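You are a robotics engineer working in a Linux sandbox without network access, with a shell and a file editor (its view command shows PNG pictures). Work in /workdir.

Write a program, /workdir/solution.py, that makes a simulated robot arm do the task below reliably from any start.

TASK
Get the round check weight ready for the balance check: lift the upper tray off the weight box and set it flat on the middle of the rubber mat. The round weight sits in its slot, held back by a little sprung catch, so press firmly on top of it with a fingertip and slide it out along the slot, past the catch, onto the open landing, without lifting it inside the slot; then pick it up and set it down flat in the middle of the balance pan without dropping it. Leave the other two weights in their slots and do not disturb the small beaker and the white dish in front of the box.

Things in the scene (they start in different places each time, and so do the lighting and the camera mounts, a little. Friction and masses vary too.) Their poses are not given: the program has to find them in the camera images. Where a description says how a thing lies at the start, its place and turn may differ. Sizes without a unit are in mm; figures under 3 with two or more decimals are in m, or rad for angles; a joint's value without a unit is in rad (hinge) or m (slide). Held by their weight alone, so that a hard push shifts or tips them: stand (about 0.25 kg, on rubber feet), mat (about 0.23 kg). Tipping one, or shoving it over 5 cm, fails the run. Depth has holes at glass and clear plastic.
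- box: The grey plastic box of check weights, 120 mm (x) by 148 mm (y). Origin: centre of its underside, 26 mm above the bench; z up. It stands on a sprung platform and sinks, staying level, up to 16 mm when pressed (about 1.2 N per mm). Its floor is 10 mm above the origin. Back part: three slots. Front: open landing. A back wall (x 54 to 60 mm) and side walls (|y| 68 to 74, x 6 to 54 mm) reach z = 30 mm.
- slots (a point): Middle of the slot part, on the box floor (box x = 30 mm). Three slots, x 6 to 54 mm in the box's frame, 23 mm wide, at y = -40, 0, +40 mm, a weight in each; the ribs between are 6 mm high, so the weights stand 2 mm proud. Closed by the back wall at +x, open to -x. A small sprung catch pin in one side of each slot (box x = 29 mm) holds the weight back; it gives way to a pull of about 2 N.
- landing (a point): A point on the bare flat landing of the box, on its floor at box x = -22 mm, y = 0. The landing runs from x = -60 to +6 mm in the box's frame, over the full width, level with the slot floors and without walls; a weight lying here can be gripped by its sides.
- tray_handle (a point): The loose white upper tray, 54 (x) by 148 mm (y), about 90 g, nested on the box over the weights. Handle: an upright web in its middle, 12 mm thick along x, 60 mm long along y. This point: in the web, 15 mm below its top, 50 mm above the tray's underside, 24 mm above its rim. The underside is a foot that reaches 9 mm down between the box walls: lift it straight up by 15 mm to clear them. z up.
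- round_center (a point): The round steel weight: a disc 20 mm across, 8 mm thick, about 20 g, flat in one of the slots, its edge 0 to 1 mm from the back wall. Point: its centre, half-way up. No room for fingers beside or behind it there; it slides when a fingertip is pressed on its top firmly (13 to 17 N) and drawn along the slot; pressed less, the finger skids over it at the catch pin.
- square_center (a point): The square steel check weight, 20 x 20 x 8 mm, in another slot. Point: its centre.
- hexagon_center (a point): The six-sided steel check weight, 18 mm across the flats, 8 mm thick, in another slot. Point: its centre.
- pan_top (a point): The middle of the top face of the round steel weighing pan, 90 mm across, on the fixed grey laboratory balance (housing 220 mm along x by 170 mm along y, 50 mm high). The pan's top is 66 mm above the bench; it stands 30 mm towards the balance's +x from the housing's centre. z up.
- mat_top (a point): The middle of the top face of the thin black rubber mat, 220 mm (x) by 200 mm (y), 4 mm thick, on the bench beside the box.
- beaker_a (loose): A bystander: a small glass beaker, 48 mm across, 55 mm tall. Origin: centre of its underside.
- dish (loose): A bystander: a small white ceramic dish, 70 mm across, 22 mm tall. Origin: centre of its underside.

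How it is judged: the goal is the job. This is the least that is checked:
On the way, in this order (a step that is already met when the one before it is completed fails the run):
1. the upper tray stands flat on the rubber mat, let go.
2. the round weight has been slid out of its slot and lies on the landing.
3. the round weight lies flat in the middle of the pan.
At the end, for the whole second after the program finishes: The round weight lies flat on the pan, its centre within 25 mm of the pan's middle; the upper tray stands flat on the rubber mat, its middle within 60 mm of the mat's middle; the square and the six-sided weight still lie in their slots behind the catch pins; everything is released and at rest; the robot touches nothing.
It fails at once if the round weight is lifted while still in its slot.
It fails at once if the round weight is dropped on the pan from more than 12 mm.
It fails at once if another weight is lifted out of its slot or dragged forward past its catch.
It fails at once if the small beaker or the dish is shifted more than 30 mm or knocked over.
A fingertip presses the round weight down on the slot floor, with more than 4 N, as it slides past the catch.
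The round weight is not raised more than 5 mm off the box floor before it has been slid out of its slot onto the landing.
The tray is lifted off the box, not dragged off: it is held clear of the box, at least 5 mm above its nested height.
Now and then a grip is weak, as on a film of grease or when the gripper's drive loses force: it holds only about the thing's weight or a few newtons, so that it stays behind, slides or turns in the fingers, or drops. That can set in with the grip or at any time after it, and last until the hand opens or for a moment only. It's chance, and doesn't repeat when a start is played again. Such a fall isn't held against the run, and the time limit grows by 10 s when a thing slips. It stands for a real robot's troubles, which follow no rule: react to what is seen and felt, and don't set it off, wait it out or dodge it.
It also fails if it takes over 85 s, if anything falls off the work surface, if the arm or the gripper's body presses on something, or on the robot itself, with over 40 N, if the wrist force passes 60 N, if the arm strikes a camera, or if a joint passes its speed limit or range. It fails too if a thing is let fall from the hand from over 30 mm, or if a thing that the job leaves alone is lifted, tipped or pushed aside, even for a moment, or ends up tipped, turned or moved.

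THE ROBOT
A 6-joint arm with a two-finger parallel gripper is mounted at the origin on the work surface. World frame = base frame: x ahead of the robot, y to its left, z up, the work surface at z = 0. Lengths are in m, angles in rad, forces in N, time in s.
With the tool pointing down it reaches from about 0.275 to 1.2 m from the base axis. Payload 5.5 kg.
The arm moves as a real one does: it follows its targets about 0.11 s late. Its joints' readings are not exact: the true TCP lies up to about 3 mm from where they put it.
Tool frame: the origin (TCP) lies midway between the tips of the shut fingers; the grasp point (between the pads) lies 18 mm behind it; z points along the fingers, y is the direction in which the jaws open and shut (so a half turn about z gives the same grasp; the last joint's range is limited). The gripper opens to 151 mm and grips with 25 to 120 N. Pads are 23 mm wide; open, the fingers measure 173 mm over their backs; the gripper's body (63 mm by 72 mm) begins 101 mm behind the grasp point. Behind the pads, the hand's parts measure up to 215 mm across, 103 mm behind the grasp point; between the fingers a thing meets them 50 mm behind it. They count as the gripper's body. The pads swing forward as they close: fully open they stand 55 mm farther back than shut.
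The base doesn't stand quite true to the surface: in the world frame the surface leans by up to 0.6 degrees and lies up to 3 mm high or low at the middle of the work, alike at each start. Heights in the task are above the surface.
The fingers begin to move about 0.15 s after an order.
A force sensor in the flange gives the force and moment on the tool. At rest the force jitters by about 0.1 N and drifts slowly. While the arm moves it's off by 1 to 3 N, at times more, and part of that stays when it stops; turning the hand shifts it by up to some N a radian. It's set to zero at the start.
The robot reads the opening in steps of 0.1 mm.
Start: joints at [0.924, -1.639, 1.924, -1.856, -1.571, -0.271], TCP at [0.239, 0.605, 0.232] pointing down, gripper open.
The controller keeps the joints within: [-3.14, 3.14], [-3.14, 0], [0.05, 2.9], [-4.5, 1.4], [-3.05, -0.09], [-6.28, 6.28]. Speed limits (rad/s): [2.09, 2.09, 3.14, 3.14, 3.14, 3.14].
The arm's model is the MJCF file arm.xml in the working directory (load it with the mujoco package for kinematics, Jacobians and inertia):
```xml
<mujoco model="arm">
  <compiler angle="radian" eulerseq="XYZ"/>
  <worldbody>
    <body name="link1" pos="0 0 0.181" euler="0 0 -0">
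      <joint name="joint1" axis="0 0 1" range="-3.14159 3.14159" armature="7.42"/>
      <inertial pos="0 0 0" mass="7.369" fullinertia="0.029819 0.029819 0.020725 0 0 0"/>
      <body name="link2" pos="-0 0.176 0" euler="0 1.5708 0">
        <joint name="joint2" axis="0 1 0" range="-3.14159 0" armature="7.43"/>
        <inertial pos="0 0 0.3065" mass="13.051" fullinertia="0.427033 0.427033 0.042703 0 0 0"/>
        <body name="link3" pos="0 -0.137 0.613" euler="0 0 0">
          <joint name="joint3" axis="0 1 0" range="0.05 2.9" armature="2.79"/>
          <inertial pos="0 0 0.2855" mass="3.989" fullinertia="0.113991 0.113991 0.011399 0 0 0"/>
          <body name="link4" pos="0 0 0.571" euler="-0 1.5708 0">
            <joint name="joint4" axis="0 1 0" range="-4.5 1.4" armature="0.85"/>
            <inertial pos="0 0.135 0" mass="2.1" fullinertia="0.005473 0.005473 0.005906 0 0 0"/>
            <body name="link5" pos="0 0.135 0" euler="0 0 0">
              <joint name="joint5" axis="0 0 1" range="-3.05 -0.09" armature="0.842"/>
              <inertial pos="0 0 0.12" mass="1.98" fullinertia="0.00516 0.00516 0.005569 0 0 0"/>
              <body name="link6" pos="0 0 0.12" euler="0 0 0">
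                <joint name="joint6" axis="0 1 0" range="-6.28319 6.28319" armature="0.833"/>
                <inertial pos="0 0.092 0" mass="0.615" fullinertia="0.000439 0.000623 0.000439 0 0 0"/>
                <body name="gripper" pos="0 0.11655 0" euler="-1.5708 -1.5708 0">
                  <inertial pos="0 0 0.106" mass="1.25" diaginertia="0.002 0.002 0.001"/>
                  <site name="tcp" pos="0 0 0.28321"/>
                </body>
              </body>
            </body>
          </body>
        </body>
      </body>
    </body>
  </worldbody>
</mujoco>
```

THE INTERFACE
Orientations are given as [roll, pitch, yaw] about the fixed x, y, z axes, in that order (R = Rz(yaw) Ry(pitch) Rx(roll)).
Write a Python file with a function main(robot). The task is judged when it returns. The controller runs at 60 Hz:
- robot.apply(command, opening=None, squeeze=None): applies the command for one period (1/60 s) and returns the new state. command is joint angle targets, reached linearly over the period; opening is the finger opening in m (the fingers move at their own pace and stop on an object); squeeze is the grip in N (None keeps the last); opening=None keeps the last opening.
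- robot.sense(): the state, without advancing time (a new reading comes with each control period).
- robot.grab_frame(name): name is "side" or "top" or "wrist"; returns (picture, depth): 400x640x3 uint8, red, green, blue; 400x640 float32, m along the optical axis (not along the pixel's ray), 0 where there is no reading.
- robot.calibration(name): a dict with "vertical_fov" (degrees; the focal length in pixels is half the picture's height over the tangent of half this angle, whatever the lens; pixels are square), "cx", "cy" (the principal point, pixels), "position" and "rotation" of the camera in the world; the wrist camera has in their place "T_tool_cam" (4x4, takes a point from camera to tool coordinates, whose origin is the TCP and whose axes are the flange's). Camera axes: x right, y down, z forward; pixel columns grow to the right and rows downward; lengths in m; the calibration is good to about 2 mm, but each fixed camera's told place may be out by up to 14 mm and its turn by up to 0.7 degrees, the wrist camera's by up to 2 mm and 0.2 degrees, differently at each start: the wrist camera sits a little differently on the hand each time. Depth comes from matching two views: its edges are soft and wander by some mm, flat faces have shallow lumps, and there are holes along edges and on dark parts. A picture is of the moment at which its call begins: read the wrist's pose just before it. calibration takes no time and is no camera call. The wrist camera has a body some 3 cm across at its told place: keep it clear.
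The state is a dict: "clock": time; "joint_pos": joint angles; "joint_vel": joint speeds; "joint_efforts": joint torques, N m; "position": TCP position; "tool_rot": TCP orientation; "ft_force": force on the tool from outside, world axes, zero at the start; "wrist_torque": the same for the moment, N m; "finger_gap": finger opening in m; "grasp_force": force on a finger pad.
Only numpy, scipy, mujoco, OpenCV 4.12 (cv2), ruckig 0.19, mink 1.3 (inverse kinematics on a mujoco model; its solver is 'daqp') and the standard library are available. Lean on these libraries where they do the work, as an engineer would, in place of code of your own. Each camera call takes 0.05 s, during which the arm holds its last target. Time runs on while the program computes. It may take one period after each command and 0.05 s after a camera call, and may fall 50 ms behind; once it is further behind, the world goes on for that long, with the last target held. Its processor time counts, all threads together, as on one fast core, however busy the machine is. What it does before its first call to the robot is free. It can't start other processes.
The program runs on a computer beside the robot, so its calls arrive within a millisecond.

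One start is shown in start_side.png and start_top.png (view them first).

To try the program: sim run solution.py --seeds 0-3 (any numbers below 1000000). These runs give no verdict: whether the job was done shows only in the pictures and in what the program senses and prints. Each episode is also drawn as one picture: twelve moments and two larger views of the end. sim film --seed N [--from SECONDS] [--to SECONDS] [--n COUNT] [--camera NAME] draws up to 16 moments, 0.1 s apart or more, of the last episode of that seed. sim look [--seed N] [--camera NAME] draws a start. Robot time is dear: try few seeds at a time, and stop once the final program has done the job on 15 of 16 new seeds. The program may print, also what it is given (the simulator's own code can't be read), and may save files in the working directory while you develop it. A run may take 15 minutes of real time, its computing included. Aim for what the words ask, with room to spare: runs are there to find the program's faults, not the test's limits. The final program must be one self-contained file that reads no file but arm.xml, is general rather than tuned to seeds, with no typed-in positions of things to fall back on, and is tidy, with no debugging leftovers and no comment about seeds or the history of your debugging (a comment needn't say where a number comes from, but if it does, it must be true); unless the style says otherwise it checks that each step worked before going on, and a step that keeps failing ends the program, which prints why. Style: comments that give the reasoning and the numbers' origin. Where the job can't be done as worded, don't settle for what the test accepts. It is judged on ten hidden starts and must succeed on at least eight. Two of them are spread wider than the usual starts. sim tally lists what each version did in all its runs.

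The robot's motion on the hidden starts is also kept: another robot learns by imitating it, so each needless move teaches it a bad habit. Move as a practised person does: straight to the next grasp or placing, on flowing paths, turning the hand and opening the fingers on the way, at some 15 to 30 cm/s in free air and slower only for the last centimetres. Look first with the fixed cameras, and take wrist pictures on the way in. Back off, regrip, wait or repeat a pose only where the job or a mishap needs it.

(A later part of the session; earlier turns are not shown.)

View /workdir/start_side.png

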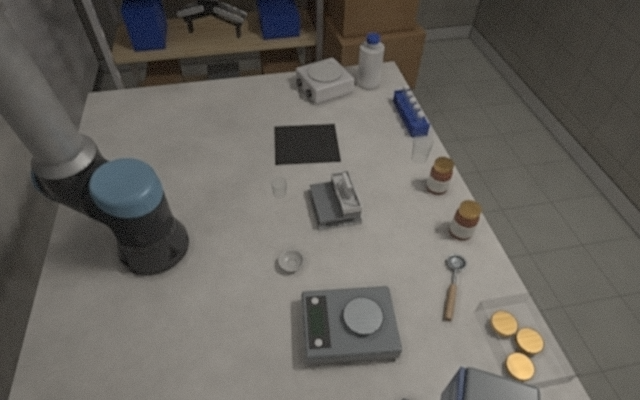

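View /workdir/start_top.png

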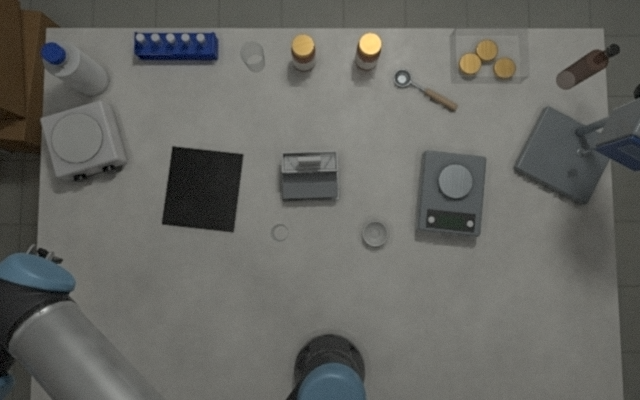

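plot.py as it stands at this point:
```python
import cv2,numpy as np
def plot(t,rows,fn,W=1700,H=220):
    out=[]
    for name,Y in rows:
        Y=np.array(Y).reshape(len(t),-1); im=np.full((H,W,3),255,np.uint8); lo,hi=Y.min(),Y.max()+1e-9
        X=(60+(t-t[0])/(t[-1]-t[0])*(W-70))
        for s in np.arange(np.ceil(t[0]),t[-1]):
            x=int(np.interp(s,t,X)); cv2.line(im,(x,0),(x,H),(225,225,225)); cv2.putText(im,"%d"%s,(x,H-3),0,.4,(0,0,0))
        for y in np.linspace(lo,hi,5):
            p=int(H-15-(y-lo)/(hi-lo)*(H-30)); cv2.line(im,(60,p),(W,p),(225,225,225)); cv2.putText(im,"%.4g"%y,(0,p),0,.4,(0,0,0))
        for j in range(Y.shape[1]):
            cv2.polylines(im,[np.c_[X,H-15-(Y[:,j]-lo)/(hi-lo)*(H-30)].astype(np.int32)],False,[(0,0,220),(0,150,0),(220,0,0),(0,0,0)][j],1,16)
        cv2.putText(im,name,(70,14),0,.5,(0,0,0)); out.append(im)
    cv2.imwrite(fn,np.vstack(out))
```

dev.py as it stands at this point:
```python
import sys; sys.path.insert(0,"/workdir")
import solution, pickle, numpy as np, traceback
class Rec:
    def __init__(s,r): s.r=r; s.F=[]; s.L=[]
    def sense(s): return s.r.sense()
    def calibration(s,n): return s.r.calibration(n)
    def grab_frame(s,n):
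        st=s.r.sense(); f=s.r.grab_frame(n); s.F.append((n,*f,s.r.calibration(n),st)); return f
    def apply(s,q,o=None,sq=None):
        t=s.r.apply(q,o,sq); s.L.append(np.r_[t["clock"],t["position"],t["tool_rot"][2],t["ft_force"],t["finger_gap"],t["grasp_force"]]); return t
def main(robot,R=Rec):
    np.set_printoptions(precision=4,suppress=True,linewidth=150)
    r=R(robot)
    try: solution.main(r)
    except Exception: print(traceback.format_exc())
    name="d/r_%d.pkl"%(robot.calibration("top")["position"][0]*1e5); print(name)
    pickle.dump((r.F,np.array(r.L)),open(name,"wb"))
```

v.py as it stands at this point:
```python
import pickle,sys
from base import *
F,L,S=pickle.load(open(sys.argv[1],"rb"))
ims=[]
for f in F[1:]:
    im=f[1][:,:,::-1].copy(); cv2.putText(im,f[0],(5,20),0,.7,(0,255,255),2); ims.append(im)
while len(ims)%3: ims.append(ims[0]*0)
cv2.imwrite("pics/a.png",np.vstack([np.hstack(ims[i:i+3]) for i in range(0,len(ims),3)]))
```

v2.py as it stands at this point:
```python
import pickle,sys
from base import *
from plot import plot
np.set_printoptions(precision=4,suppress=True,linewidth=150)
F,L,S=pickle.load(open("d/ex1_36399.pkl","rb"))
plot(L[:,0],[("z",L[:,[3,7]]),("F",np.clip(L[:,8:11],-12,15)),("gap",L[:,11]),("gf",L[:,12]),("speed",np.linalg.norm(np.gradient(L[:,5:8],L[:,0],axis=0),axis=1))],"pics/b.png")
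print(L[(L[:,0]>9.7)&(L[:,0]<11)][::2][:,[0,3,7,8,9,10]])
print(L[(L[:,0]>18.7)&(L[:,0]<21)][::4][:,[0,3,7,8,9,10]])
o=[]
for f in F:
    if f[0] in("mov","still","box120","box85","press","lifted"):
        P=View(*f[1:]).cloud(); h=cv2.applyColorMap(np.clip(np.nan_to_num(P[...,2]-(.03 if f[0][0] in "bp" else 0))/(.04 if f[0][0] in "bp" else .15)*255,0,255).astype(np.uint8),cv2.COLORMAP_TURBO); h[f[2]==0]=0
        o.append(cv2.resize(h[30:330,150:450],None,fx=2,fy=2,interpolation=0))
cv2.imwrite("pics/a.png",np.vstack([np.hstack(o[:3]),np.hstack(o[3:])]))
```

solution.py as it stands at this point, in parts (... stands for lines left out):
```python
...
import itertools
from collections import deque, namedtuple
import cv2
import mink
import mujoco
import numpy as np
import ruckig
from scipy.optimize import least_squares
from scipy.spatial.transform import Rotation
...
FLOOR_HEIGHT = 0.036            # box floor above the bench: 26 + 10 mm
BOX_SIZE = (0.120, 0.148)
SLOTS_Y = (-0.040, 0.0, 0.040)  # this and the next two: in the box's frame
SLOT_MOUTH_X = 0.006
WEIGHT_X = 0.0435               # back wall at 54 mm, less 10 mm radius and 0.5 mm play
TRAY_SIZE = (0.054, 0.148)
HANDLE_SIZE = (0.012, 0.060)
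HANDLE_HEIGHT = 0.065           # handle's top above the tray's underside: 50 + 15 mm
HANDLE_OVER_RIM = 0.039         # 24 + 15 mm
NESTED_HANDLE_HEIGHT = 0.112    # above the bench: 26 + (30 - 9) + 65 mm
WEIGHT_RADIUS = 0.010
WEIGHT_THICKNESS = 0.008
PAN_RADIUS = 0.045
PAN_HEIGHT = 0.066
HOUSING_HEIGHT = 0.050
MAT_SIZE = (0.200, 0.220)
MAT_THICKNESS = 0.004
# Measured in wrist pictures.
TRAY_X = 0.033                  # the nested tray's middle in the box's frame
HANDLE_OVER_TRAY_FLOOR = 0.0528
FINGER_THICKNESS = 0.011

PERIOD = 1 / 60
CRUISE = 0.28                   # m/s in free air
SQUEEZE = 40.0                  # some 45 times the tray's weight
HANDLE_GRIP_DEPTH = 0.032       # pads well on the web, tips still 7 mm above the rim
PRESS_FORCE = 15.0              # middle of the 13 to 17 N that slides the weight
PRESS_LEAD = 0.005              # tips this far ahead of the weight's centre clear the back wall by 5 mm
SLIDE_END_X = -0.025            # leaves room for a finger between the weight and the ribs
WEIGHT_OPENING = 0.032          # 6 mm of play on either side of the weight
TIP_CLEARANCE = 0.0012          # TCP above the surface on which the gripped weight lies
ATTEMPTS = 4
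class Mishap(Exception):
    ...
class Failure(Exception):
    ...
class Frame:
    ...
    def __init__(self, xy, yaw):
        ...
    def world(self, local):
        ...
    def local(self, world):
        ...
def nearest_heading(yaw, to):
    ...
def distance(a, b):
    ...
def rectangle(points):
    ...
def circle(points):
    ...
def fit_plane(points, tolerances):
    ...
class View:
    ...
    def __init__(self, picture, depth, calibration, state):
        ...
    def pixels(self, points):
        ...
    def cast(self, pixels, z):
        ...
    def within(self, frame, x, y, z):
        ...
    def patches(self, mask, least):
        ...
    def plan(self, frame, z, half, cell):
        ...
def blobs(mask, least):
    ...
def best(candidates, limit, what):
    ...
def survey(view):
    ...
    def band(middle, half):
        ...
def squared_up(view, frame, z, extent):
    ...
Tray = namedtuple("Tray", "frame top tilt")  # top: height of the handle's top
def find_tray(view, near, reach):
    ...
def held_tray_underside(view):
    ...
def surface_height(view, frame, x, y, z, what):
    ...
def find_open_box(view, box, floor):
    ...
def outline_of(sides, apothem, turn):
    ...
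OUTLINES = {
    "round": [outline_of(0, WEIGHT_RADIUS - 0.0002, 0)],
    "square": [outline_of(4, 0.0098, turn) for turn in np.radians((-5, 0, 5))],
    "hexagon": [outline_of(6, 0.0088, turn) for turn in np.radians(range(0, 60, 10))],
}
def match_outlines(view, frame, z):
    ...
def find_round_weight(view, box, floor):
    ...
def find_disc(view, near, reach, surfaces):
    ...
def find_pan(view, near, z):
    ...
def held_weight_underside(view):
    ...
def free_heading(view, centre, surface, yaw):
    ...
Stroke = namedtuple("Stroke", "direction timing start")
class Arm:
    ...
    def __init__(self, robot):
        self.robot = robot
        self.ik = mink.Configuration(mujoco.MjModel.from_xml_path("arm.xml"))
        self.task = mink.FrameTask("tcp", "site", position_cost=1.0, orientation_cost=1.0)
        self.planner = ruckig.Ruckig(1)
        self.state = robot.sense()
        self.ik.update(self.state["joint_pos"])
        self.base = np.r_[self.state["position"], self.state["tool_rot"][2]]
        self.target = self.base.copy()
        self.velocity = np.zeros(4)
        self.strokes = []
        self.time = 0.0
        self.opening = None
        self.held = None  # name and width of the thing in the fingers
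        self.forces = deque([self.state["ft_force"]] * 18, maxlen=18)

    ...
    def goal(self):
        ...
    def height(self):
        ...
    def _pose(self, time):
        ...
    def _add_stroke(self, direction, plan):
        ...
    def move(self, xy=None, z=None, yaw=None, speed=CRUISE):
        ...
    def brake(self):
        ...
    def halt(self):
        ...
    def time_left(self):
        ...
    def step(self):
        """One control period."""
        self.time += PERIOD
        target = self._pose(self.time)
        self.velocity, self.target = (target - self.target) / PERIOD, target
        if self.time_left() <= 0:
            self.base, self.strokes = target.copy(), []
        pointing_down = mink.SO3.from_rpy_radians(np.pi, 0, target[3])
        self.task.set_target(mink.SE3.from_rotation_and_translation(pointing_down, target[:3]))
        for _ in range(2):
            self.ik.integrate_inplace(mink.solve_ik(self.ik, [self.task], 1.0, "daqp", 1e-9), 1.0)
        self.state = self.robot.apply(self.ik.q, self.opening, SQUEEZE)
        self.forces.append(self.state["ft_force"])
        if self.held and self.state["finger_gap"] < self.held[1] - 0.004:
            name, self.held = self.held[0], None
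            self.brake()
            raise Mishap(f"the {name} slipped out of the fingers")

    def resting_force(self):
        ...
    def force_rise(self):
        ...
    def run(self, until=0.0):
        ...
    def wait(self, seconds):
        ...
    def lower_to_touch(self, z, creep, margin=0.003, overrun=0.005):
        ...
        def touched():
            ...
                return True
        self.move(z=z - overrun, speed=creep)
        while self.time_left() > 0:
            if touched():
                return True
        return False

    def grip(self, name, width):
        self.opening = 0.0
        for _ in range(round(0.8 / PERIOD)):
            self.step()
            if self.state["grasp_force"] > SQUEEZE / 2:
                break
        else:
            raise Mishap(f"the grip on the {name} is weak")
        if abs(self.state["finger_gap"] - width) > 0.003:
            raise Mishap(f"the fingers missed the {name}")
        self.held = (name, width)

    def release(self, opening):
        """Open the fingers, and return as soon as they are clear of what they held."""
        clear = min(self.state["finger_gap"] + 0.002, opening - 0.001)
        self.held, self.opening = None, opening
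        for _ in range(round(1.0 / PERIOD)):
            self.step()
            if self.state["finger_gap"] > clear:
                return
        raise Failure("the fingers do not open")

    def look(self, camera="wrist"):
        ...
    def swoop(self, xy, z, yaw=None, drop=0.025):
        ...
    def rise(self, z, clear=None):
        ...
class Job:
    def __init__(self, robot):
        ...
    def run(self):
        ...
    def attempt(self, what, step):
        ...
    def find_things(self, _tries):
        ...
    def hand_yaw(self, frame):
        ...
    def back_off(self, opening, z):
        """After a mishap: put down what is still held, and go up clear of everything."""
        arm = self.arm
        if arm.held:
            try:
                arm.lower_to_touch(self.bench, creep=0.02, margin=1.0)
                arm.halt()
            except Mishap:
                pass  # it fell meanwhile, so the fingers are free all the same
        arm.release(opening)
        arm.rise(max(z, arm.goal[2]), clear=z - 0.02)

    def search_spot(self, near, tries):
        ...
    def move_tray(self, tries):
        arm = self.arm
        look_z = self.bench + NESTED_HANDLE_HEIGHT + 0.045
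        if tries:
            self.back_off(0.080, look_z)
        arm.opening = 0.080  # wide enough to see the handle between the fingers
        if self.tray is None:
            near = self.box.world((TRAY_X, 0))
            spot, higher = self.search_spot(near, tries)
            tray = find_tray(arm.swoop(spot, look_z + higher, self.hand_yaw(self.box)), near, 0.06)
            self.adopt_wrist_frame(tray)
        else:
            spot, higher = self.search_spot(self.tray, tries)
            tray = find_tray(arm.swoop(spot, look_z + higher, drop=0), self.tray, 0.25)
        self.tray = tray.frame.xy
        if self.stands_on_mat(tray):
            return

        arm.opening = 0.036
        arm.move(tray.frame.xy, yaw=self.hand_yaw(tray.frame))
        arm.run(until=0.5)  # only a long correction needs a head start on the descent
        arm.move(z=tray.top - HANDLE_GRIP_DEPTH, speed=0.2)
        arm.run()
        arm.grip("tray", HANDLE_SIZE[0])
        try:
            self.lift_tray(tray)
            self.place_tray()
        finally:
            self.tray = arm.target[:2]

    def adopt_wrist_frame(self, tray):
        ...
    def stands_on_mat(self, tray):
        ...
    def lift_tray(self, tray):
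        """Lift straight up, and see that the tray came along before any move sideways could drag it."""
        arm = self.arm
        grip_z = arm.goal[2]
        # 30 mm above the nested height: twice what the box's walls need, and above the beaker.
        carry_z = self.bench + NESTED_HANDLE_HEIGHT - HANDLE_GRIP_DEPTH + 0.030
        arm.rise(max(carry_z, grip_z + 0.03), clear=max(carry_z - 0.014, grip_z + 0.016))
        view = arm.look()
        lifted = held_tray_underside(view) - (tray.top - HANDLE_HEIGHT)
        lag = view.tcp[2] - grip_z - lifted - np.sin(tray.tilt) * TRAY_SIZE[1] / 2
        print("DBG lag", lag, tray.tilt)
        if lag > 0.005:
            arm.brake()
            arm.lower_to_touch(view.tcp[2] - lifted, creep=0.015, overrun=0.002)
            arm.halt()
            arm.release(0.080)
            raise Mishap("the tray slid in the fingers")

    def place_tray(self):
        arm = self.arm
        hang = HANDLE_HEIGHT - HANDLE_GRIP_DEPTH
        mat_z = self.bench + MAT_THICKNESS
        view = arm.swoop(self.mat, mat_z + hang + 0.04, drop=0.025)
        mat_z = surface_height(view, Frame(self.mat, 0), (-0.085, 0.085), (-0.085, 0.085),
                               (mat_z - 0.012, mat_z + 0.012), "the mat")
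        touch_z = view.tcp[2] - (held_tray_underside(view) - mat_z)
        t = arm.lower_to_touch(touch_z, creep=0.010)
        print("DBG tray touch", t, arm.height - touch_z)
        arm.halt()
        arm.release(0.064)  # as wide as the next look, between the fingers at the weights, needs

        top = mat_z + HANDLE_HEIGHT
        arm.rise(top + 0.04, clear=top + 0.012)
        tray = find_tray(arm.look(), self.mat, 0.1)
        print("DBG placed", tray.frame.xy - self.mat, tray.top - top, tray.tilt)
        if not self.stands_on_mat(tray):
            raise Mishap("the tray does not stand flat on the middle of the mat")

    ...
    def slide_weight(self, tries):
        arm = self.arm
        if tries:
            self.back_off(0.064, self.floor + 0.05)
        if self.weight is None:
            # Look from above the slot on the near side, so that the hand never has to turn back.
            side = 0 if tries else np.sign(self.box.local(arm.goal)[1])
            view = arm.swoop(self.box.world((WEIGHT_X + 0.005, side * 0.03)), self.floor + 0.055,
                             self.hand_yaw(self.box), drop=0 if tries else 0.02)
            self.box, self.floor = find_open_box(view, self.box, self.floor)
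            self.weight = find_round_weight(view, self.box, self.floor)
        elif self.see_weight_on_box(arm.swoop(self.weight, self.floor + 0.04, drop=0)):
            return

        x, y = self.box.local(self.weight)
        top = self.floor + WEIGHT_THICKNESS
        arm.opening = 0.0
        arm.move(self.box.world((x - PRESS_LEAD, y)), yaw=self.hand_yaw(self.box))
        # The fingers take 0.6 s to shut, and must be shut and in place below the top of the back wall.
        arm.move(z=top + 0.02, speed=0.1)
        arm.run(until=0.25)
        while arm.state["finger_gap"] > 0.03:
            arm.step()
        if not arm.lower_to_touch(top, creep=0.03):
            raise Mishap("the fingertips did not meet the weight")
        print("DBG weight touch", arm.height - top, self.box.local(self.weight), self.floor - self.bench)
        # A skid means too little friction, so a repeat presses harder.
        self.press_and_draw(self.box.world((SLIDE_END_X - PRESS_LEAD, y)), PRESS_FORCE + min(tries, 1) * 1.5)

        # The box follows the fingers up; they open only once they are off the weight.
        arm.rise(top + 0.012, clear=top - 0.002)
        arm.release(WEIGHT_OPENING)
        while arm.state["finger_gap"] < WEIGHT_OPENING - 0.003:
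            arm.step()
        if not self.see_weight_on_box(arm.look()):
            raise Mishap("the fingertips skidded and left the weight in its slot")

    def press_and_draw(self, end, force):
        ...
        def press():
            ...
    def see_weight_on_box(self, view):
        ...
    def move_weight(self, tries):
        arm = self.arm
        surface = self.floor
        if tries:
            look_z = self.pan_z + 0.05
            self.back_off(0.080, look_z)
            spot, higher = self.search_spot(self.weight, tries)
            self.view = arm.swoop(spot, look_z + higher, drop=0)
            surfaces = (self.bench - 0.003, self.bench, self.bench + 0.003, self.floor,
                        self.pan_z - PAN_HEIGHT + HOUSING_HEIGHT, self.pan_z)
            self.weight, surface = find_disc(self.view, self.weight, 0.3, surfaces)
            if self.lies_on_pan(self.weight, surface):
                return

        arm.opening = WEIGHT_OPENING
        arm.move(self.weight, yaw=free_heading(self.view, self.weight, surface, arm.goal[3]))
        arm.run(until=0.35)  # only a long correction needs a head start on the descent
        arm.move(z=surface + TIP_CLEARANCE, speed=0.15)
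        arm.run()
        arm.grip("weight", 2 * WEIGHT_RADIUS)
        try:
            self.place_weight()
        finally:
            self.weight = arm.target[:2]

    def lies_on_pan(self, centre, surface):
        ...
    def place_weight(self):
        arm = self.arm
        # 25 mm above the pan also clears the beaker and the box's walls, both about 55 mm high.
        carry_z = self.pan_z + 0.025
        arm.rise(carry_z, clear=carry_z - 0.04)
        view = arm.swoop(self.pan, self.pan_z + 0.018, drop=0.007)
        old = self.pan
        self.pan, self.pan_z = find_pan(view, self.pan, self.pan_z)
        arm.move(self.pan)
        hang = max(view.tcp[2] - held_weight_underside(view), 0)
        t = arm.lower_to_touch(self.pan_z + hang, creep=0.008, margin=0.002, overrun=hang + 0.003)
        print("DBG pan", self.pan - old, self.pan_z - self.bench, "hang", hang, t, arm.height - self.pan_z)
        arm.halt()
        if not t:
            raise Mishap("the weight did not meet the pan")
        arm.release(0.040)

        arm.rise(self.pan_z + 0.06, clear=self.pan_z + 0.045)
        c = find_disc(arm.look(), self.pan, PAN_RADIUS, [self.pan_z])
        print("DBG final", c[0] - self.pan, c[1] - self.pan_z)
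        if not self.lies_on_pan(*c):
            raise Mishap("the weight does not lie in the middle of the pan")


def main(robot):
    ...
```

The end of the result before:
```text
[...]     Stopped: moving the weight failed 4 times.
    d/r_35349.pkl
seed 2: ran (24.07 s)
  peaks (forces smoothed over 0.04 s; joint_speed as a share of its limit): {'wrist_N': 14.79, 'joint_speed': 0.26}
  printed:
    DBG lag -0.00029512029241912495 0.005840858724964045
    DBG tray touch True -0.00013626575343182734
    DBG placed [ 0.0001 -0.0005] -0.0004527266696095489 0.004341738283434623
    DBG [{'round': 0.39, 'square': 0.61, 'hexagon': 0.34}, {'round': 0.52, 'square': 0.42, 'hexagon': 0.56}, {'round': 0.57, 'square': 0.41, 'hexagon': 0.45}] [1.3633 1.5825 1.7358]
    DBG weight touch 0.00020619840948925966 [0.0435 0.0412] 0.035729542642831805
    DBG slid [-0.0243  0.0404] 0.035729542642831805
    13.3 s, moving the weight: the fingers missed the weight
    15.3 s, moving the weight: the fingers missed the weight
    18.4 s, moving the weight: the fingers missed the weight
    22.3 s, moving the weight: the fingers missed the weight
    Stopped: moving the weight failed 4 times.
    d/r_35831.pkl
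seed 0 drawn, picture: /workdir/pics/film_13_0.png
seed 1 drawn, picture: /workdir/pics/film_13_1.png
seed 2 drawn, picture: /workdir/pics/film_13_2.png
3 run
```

```bash
cd /workdir; cat > v.py <<'E'
import pickle,sys,cv2,numpy as np
from plot import plot
np.set_printoptions(precision=4,suppress=True,linewidth=150)
F,L=pickle.load(open(sys.argv[1],"rb"))
ims=[]
for f in F[1:13]:
    im=f[1][:,:,::-1].copy(); cv2.putText(im,"%.1f"%f[4]["clock"],(5,20),0,.7,(0,255,255),2); ims.append(im)
while len(ims)%3: ims.append(ims[0]*0)
cv2.imwrite("pics/a.png",np.vstack([np.hstack(ims[i:i+3]) for i in range(0,len(ims),3)]))
plot(L[:,0],[("z",np.clip(L[:,3],0,.18)),("F",L[:,5:8]),("gap",np.clip(L[:,8],0,.09)),("gf",L[:,9]),("speed",np.linalg.norm(np.gradient(L[:,1:4],L[:,0],axis=0),axis=1))],"pics/b.png")
if len(sys.argv)>2: print(L[(L[:,0]>float(sys.argv[2]))&(L[:,0]<float(sys.argv[3]))])
E
python v.py d/r_35831.pkl 12.9 13.7
```

View /workdir/pics/a.png

View /workdir/pics/b.png

```text
[[12.9167  0.5861 -0.0012  0.0513  1.2726 -0.1269 -0.6158  0.6316  0.032   0.    ]
 [12.9333  0.5864 -0.0014  0.0501  1.2726  0.4074 -0.9233  0.5036  0.032   0.    ]
 [12.95    0.5866 -0.0015  0.0488  1.2726  1.1692 -0.6625  0.2612  0.032   0.    ]
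 [12.9667  0.5867 -0.0016  0.0477  1.2726  0.5068 -0.2758  0.1358  0.032   0.    ]
 [12.9833  0.5868 -0.0016  0.0465  1.2726  0.4801 -0.7923 -0.3793  0.032   0.    ]
 [13.      0.5868 -0.0016  0.0454  1.2726  0.3802 -0.5337 -0.6595  0.032   0.    ]
 [13.0167  0.5868 -0.0016  0.0443  1.2726  0.1397 -0.1301 -0.9055  0.032   0.    ]
 [13.0333  0.5868 -0.0017  0.0434  1.2726  0.4086  0.1479 -1.4728  0.032   0.    ]
 [13.05    0.5868 -0.0017  0.0427  1.2726  0.7725  0.2849 -0.9145  0.032   0.    ]
 [13.0667  0.5868 -0.0017  0.042   1.2726  0.6693 -0.09   -1.2088  0.032   0.    ]
 [13.0833  0.5868 -0.0016  0.0415  1.2726  0.4925 -0.3812 -0.8869  0.032   0.    ]
 [13.1     0.5868 -0.0016  0.0412  1.2726  0.4496 -0.3128 -0.2485  0.032   0.    ]
 [13.1167  0.5868 -0.0016  0.0409  1.2726  0.1046 -0.4507 -0.335   0.032   0.    ]
 [13.1333  0.5868 -0.0017  0.0407  1.2726 -0.1103 -0.4272 -0.0852  0.032   0.    ]
 [13.15    0.5868 -0.0017  0.0406  1.2726  0.1109 -0.5246  0.1835  0.032   0.    ]
 [13.1667  0.5868 -0.0017  0.0405  1.2726 -0.0692 -0.58    0.5447  0.032   0.    ]
 [13.1833  0.5868 -0.0017  0.0404  1.2726 -0.2035 -0.603   0.0897  0.032   0.    ]
 [13.2     0.5869 -0.0017  0.0404  1.2726 -0.1948 -0.4467  0.1653  0.032   0.    ]
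 [13.2167  0.5869 -0.0017  0.0404  1.2726 -0.208  -0.5733  0.1446  0.032   0.    ]
 [13.2333  0.5869 -0.0017  0.0404  1.2726 -0.3113 -0.4264  0.2241  0.0305  0.    ]
 [13.25    0.5869 -0.0017  0.0404  1.2726 -0.4326 -0.3594  0.7688  0.0282  0.    ]
 [13.2667  0.587  -0.0017  0.0404  1.2726 -0.2473 -0.4473  0.2644  0.0256  0.    ]
 [13.2833  0.587  -0.0017  0.0404  1.2726 -0.0994 -0.5574  0.6525  0.0231  0.2319]
 [13.3     0.587  -0.0017  0.0404  1.2726 -0.7003 -0.3071  0.5607  0.0204  0.1978]
 [13.3167  0.587  -0.0017  0.0404  1.2726 -0.2991 -0.2954  2.884   0.0179 15.3333]
 [13.3333  0.587  -0.0017  0.0404  1.2726 -1.0144 -0.3128  3.1405  0.0157 36.5554]
 [13.35    0.5871 -0.0017  0.0405  1.2726 -1.0008 -0.3973  2.6722  0.0152 41.61  ]
 [13.3667  0.5871 -0.0017  0.0405  1.2726 -1.0206 -0.3286  2.9498  0.0152 41.5263]
 [13.3833  0.5871 -0.0017  0.0405  1.2726 -1.0339 -0.6101  2.9148  0.0152 41.5269]
 [13.4     0.5871 -0.0017  0.0405  1.2726 -0.897  -0.6053  3.2241  0.0152 41.5272]
 [13.4167  0.5871 -0.0017  0.0405  1.2726 -1.0857 -0.5948  2.8671  0.0152 41.5283]
 [13.4333  0.5871 -0.0017  0.0405  1.2726 -1.1039 -0.6062  2.9202  0.0152 41.5296]
 [13.45    0.5871 -0.0017  0.0405  1.2726 -1.2069 -0.6032  2.8585  0.0152 41.5293]
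 [13.4667  0.5871 -0.0017  0.0405  1.2726 -1.1896 -0.4422  2.8094  0.0152 41.5294]
 [13.4833  0.5871 -0.0017  0.0405  1.2726 -1.1007 -0.6706  3.0038  0.0152 41.5293]
 [13.5     0.5871 -0.0017  0.0405  1.2726 -0.5313 -0.764   2.441   0.0168 26.6058]
 [13.5167  0.5871 -0.0017  0.0405  1.2726 -0.1276 -0.8429  0.5918  0.0192  5.6354]
 [13.5333  0.5871 -0.0017  0.0405  1.2726 -0.3633 -0.4777  0.2703  0.0216  0.    ]
 [13.55    0.5871 -0.0017  0.0405  1.2726 -0.3251 -0.665   0.1997  0.0243  0.    ]
 [13.5667  0.587  -0.0017  0.0405  1.2726 -0.6581 -0.4033  0.3104  0.027   0.    ]
 [13.5833  0.587  -0.0017  0.0404  1.2726 -0.3537 -0.8236  0.2597  0.0295  0.    ]
 [13.6     0.587  -0.0017  0.0404  1.2726 -0.3585 -0.7659  0.3538  0.0322  0.    ]
 [13.6167  0.587  -0.0017  0.0405  1.2726 -0.0408 -0.5284  0.3576  0.0349  0.    ]
 [13.6333  0.587  -0.0017  0.0405  1.2726 -2.1509 -0.0152 -0.0146  0.0376  1.1975]
 [13.65    0.5869 -0.0017  0.0405  1.2726 -1.1757  0.1461 -1.1861  0.0403  0.3723]
 [13.6667  0.5867 -0.0016  0.0406  1.2726 -0.5069 -0.3473 -0.454   0.0429  0.2141]
 [13.6833  0.5867 -0.0016  0.0408  1.2726 -0.9286  0.0839 -0.4665  0.0456  0.4371]]
```

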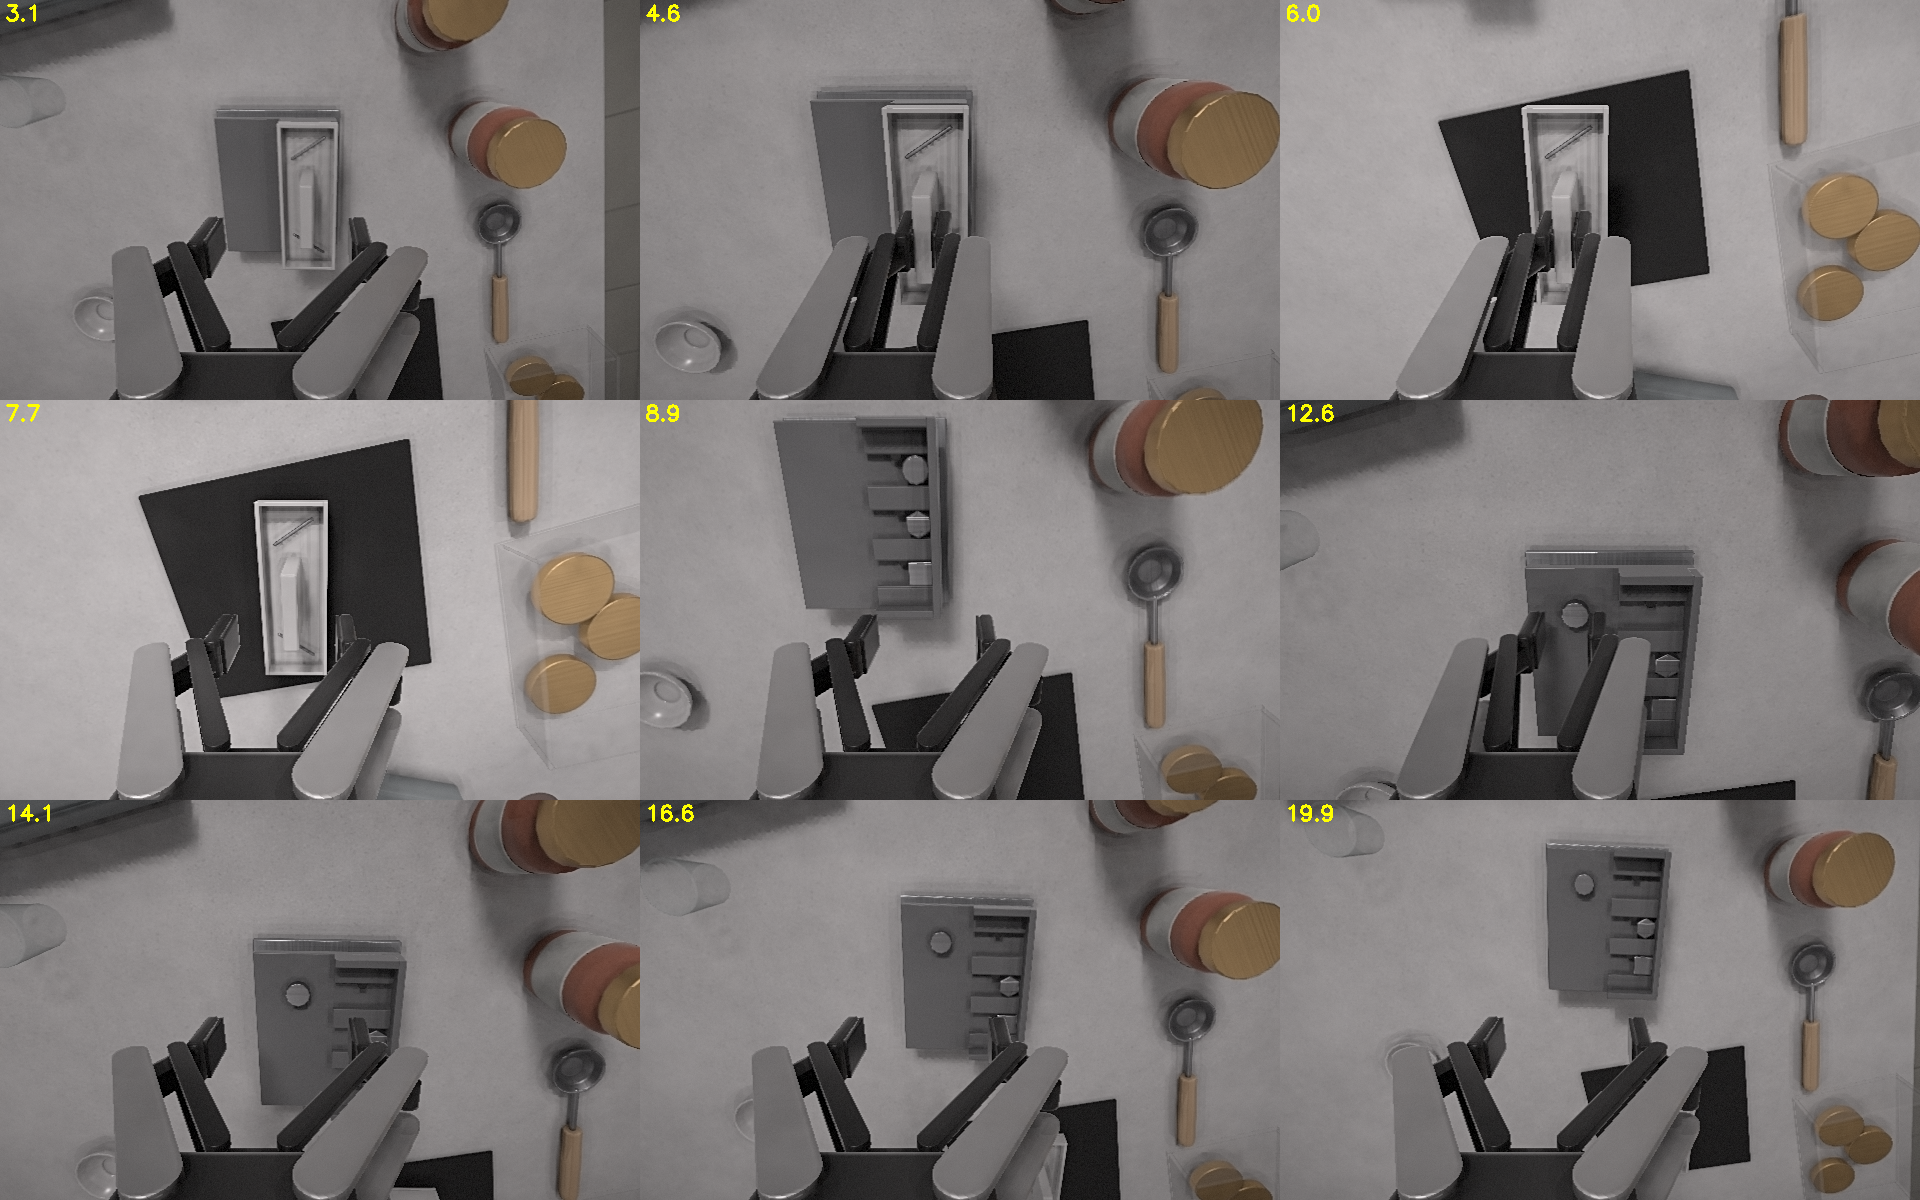

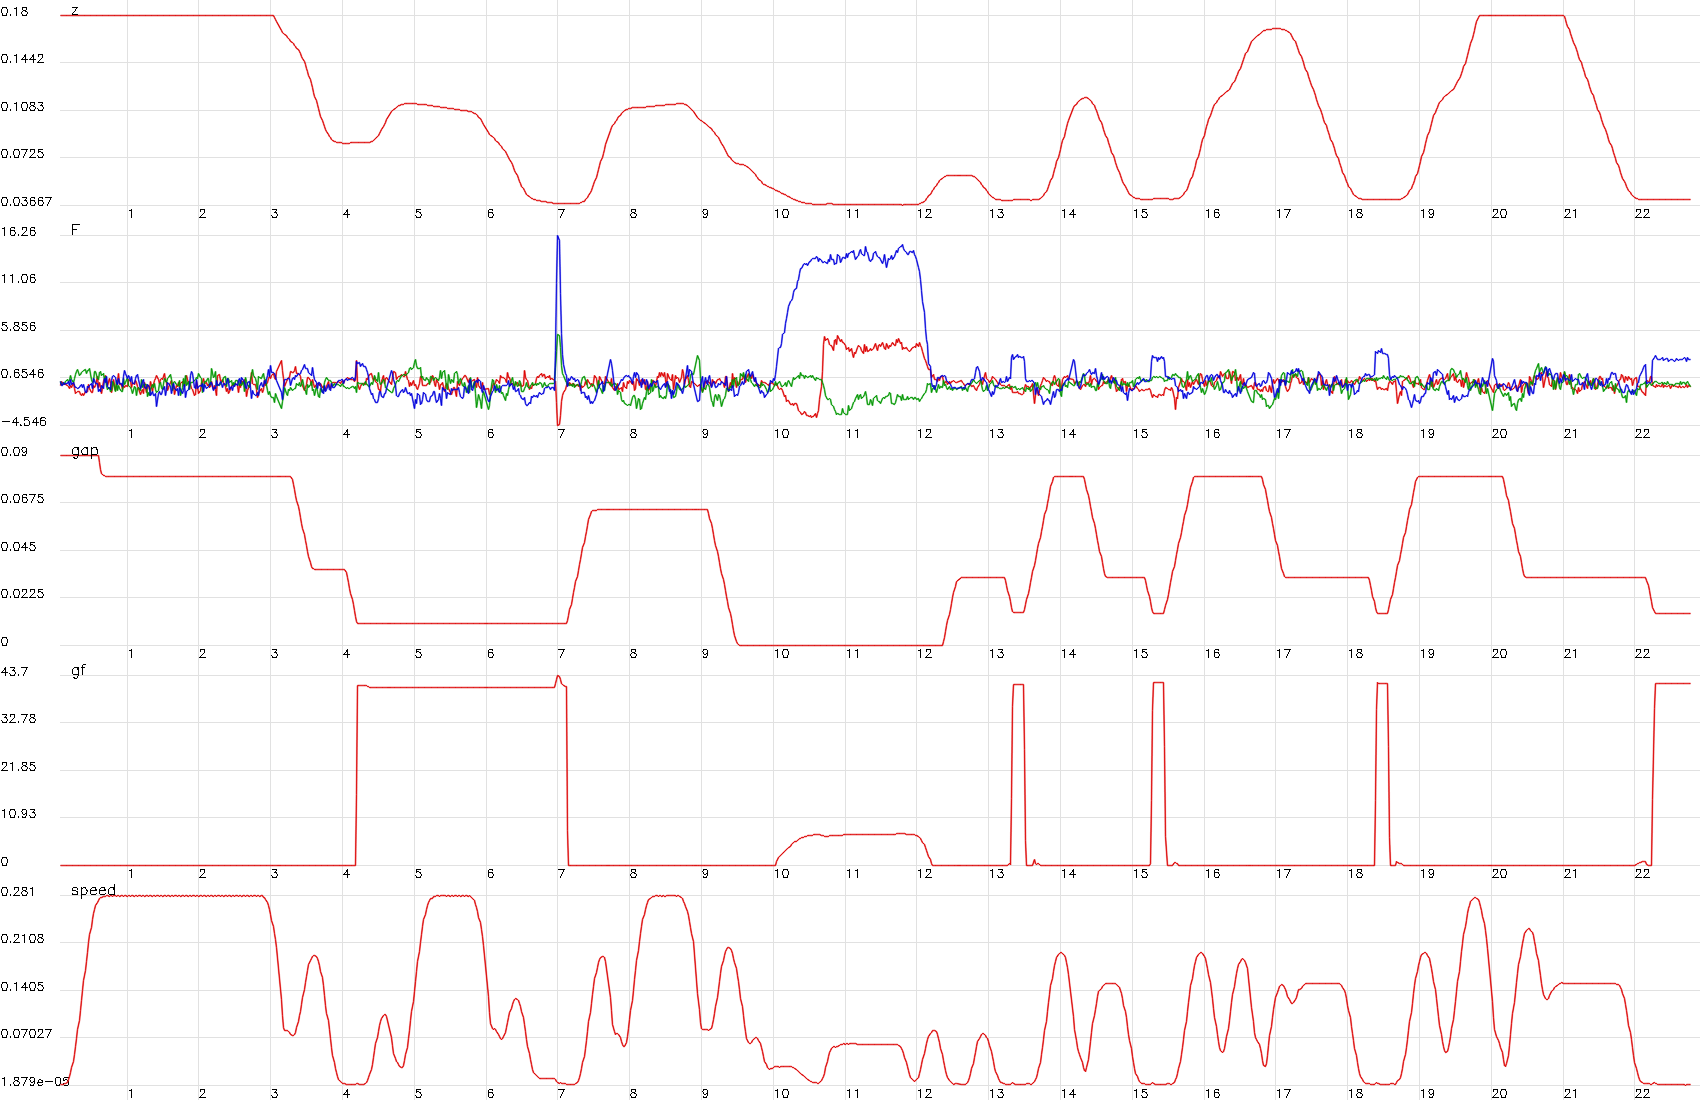

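```bash
cd /workdir; python - <<'E'
s=open("solution.py").read()
def R(a,b):
    global s
    assert a in s,a
    s=s.replace(a,b)
R("SQUEEZE = 40.0                  # some 45 times the tray's weight","TRAY_SQUEEZE = 40.0             # some 45 times its weight\nWEIGHT_SQUEEZE = 25.0           # the gripper's least; the pads sink in on the weight's narrow rim")
R("        self.opening = None\n","        self.opening = None\n        self.squeeze = None\n")
R("self.opening, SQUEEZE)","self.opening, self.squeeze)")
R('< self.held[1] - 0.004:','< self.held[1] / 2:')
R('''    def grip(self, name, width):
        self.opening = 0.0''','''    def grip(self, name, width, squeeze):
        self.opening, self.squeeze = 0.0, squeeze''')
R("> SQUEEZE / 2","> 0.7 * squeeze")
R('''        if abs(self.state["finger_gap"] - width) > 0.003:''','''        # The soft pads give by up to 5 mm in all (measured).
        if not width - 0.006 < self.state["finger_gap"] < width + 0.002:''')
R('HANDLE_SIZE[0])\n','HANDLE_SIZE[0], TRAY_SQUEEZE)\n')
R('"weight", 2 * WEIGHT_RADIUS)','"weight", 2 * WEIGHT_RADIUS, WEIGHT_SQUEEZE)')
R('''        clear = min(self.state["finger_gap"] + 0.002, opening - 0.001)
''','''        clear = min(max(self.state["finger_gap"], self.held[1] if self.held else 0) + 0.002, opening - 0.001)
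''')
R('''        arm.release(opening)
        arm.rise(max(z, arm.goal[2]), clear=z - 0.02)
''','''        arm.release(max(WEIGHT_OPENING, arm.state["finger_gap"]))  # no wider while down among things
        arm.rise(max(z, arm.goal[2]), clear=z - 0.03)
        arm.opening = opening
''')
R('''        arm.rise(max(carry_z, grip_z + 0.03), clear=max(carry_z - 0.014, grip_z + 0.016))''','''        arm.rise(max(carry_z, grip_z + 0.03), clear=max(carry_z - 0.02, grip_z + 0.012))''')
R("HANDLE_GRIP_DEPTH + 0.030","HANDLE_GRIP_DEPTH + 0.033")
R("# 30 mm above the nested","# 33 mm above the nested")
R("arm.lower_to_touch(touch_z, creep=0.010)","arm.lower_to_touch(touch_z, creep=0.006, margin=0.002)")
R("creep=0.008, margin=0.002,","creep=0.006, margin=0.002,")
R("arm.rise(top + 0.012, clear=top - 0.002)","arm.rise(top + 0.008, clear=top - 0.003)")
open("solution.py","w").write(s)
E
sim run dev.py --seeds 2-5
```

```text
seed 2: ran (18.13 s)
  peaks (forces smoothed over 0.04 s; joint_speed as a share of its limit): {'wrist_N': 14.83, 'joint_speed': 0.26}
  printed:
    DBG lag -0.0003340211234349324 0.0058407561388190195
    DBG tray touch True -7.159512599219653e-05
    DBG placed [ 0.0002 -0.0005] -0.00041475338861346467 0.0043331310756011725
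    DBG [{'round': 0.39, 'square': 0.61, 'hexagon': 0.33}, {'round': 0.53, 'square': 0.42, 'hexagon': 0.56}, {'round': 0.57, 'square': 0.43, 'hexagon': 0.46}] [1.3762 1.5908 1.7351]
    DBG weight touch 0.00020628770190993934 [0.0435 0.0412] 0.03572969537973404
    DBG slid [-0.0243  0.0404] 0.03572969537973404
    DBG held 192 -0.0059457142054162035 0.00036576171216883
    DBG pan [0.0007 0.0014] 0.0683545361161232 hang 0.0008936954298853356 True 0.000892350390302693
    DBG final [ 0.0002 -0.0003] -5.7546973228461695e-05
    Done: the tray is on the mat and the round weight is on the pan.
    d/r_35831.pkl
seed 3: ran (18.33 s)
  peaks (forces smoothed over 0.04 s; joint_speed as a share of its limit): {'wrist_N': 15.4, 'joint_speed': 0.27}
  printed:
    DBG lag -0.00010136206929569244 0.0031251350855790523
    DBG tray touch True 0.0015124216825458114
    DBG placed [-0.0009  0.0008] -0.00028093211352825387 0.003084029549055661
    DBG [{'round': 0.59, 'square': 0.45, 'hexagon': 0.48}, {'round': 0.47, 'square': 0.47, 'hexagon': 0.55}, {'round': 0.41, 'square': 0.66, 'hexagon': 0.38}] [1.7951 1.6023 1.4079]
    DBG weight touch -0.001742014627804149 [ 0.0439 -0.0404] 0.03580865290760994
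    DBG slid [-0.0239 -0.0404] 0.03580865290760994
    DBG held 204 0.009824491755810141 -0.0006340693862157548
    DBG pan [0.0002 0.0023] 0.06946453851461411 hang 0.0019323143037738577 True 0.002030691643250815
    DBG final [-0.0002 -0.0004] 5.067706108086156e-06
    Done: the tray is on the mat and the round weight is on the pan.
    d/r_38624.pkl
seed 4: ran (19.72 s)
  peaks (forces smoothed over 0.04 s; joint_speed as a share of its limit): {'wrist_N': 16.15, 'joint_speed': 0.26}
  printed:
    DBG lag -0.00022703302039036119 0.004448131836685026
    DBG tray touch True 0.0013252738297610672
    DBG placed [0.0002 0.0013] -0.0004425845667719863 0.005781555984451294
    DBG [{'round': 0.46, 'square': 0.64, 'hexagon': 0.42}, {'round': 0.66, 'square': 0.51, 'hexagon': 0.65}, {'round': 0.52, 'square': 0.5, 'hexagon': 0.68}] [1.6539 1.979  1.8097]
    DBG weight touch 0.0006852294437838663 [0.0435 0.0008] 0.03574363169074059
    DBG slid [-0.0243  0.0012] 0.03574363169074059
    13.1 s, moving the weight: the weight slipped out of the fingers
    DBG held 204 0.011380641880957358 -0.0005032498024263449
    DBG pan [-0.0035  0.0018] 0.06912464302778244 hang 0.001817056221235916 True 0.0018204816983122263
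    DBG final [-0.0002  0.0002] 5.011391639708762e-05
    Done: the tray is on the mat and the round weight is on the pan.
    d/r_37179.pkl
seed 5: ran (18.58 s)
  peaks (forces smoothed over 0.04 s; joint_speed as a share of its limit): {'wrist_N': 15.22, 'joint_speed': 0.27}
  printed:
    DBG lag -0.0003419648262263162 0.005247996945948414
    DBG tray touch True 0.0001369100822009306
    DBG placed [0.0004 0.0002] -7.457245141267999e-05 0.007375963813156597
    DBG [{'round': 0.42, 'square': 0.4, 'hexagon': 0.54}, {'round': 0.43, 'square': 0.63, 'hexagon': 0.38}, {'round': 0.58, 'square': 0.45, 'hexagon': 0.54}] [1.5844 1.4215 1.7497]
    DBG weight touch 0.0011320572739825438 [0.0427 0.0404] 0.03614527758955956
    DBG slid [-0.0243  0.0408] 0.03614527758955956
    DBG held 194 -0.020423964558880743 -4.708670570341411e-06
    DBG pan [ 0.0025 -0.0004] 0.061510671198368075 hang 0.0014089483161591615 True 0.0012123895616295288
    DBG final [ 0.0003 -0.0002] -0.00020789968967438455
    Done: the tray is on the mat and the round weight is on the pan.
    d/r_36144.pkl
seed 2 drawn, picture: /workdir/pics/film_17_2.png
seed 3 drawn, picture: /workdir/pics/film_17_3.png
seed 4 drawn, picture: /workdir/pics/film_17_4.png
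seed 5 drawn, picture: /workdir/pics/film_17_5.png
4 run
```

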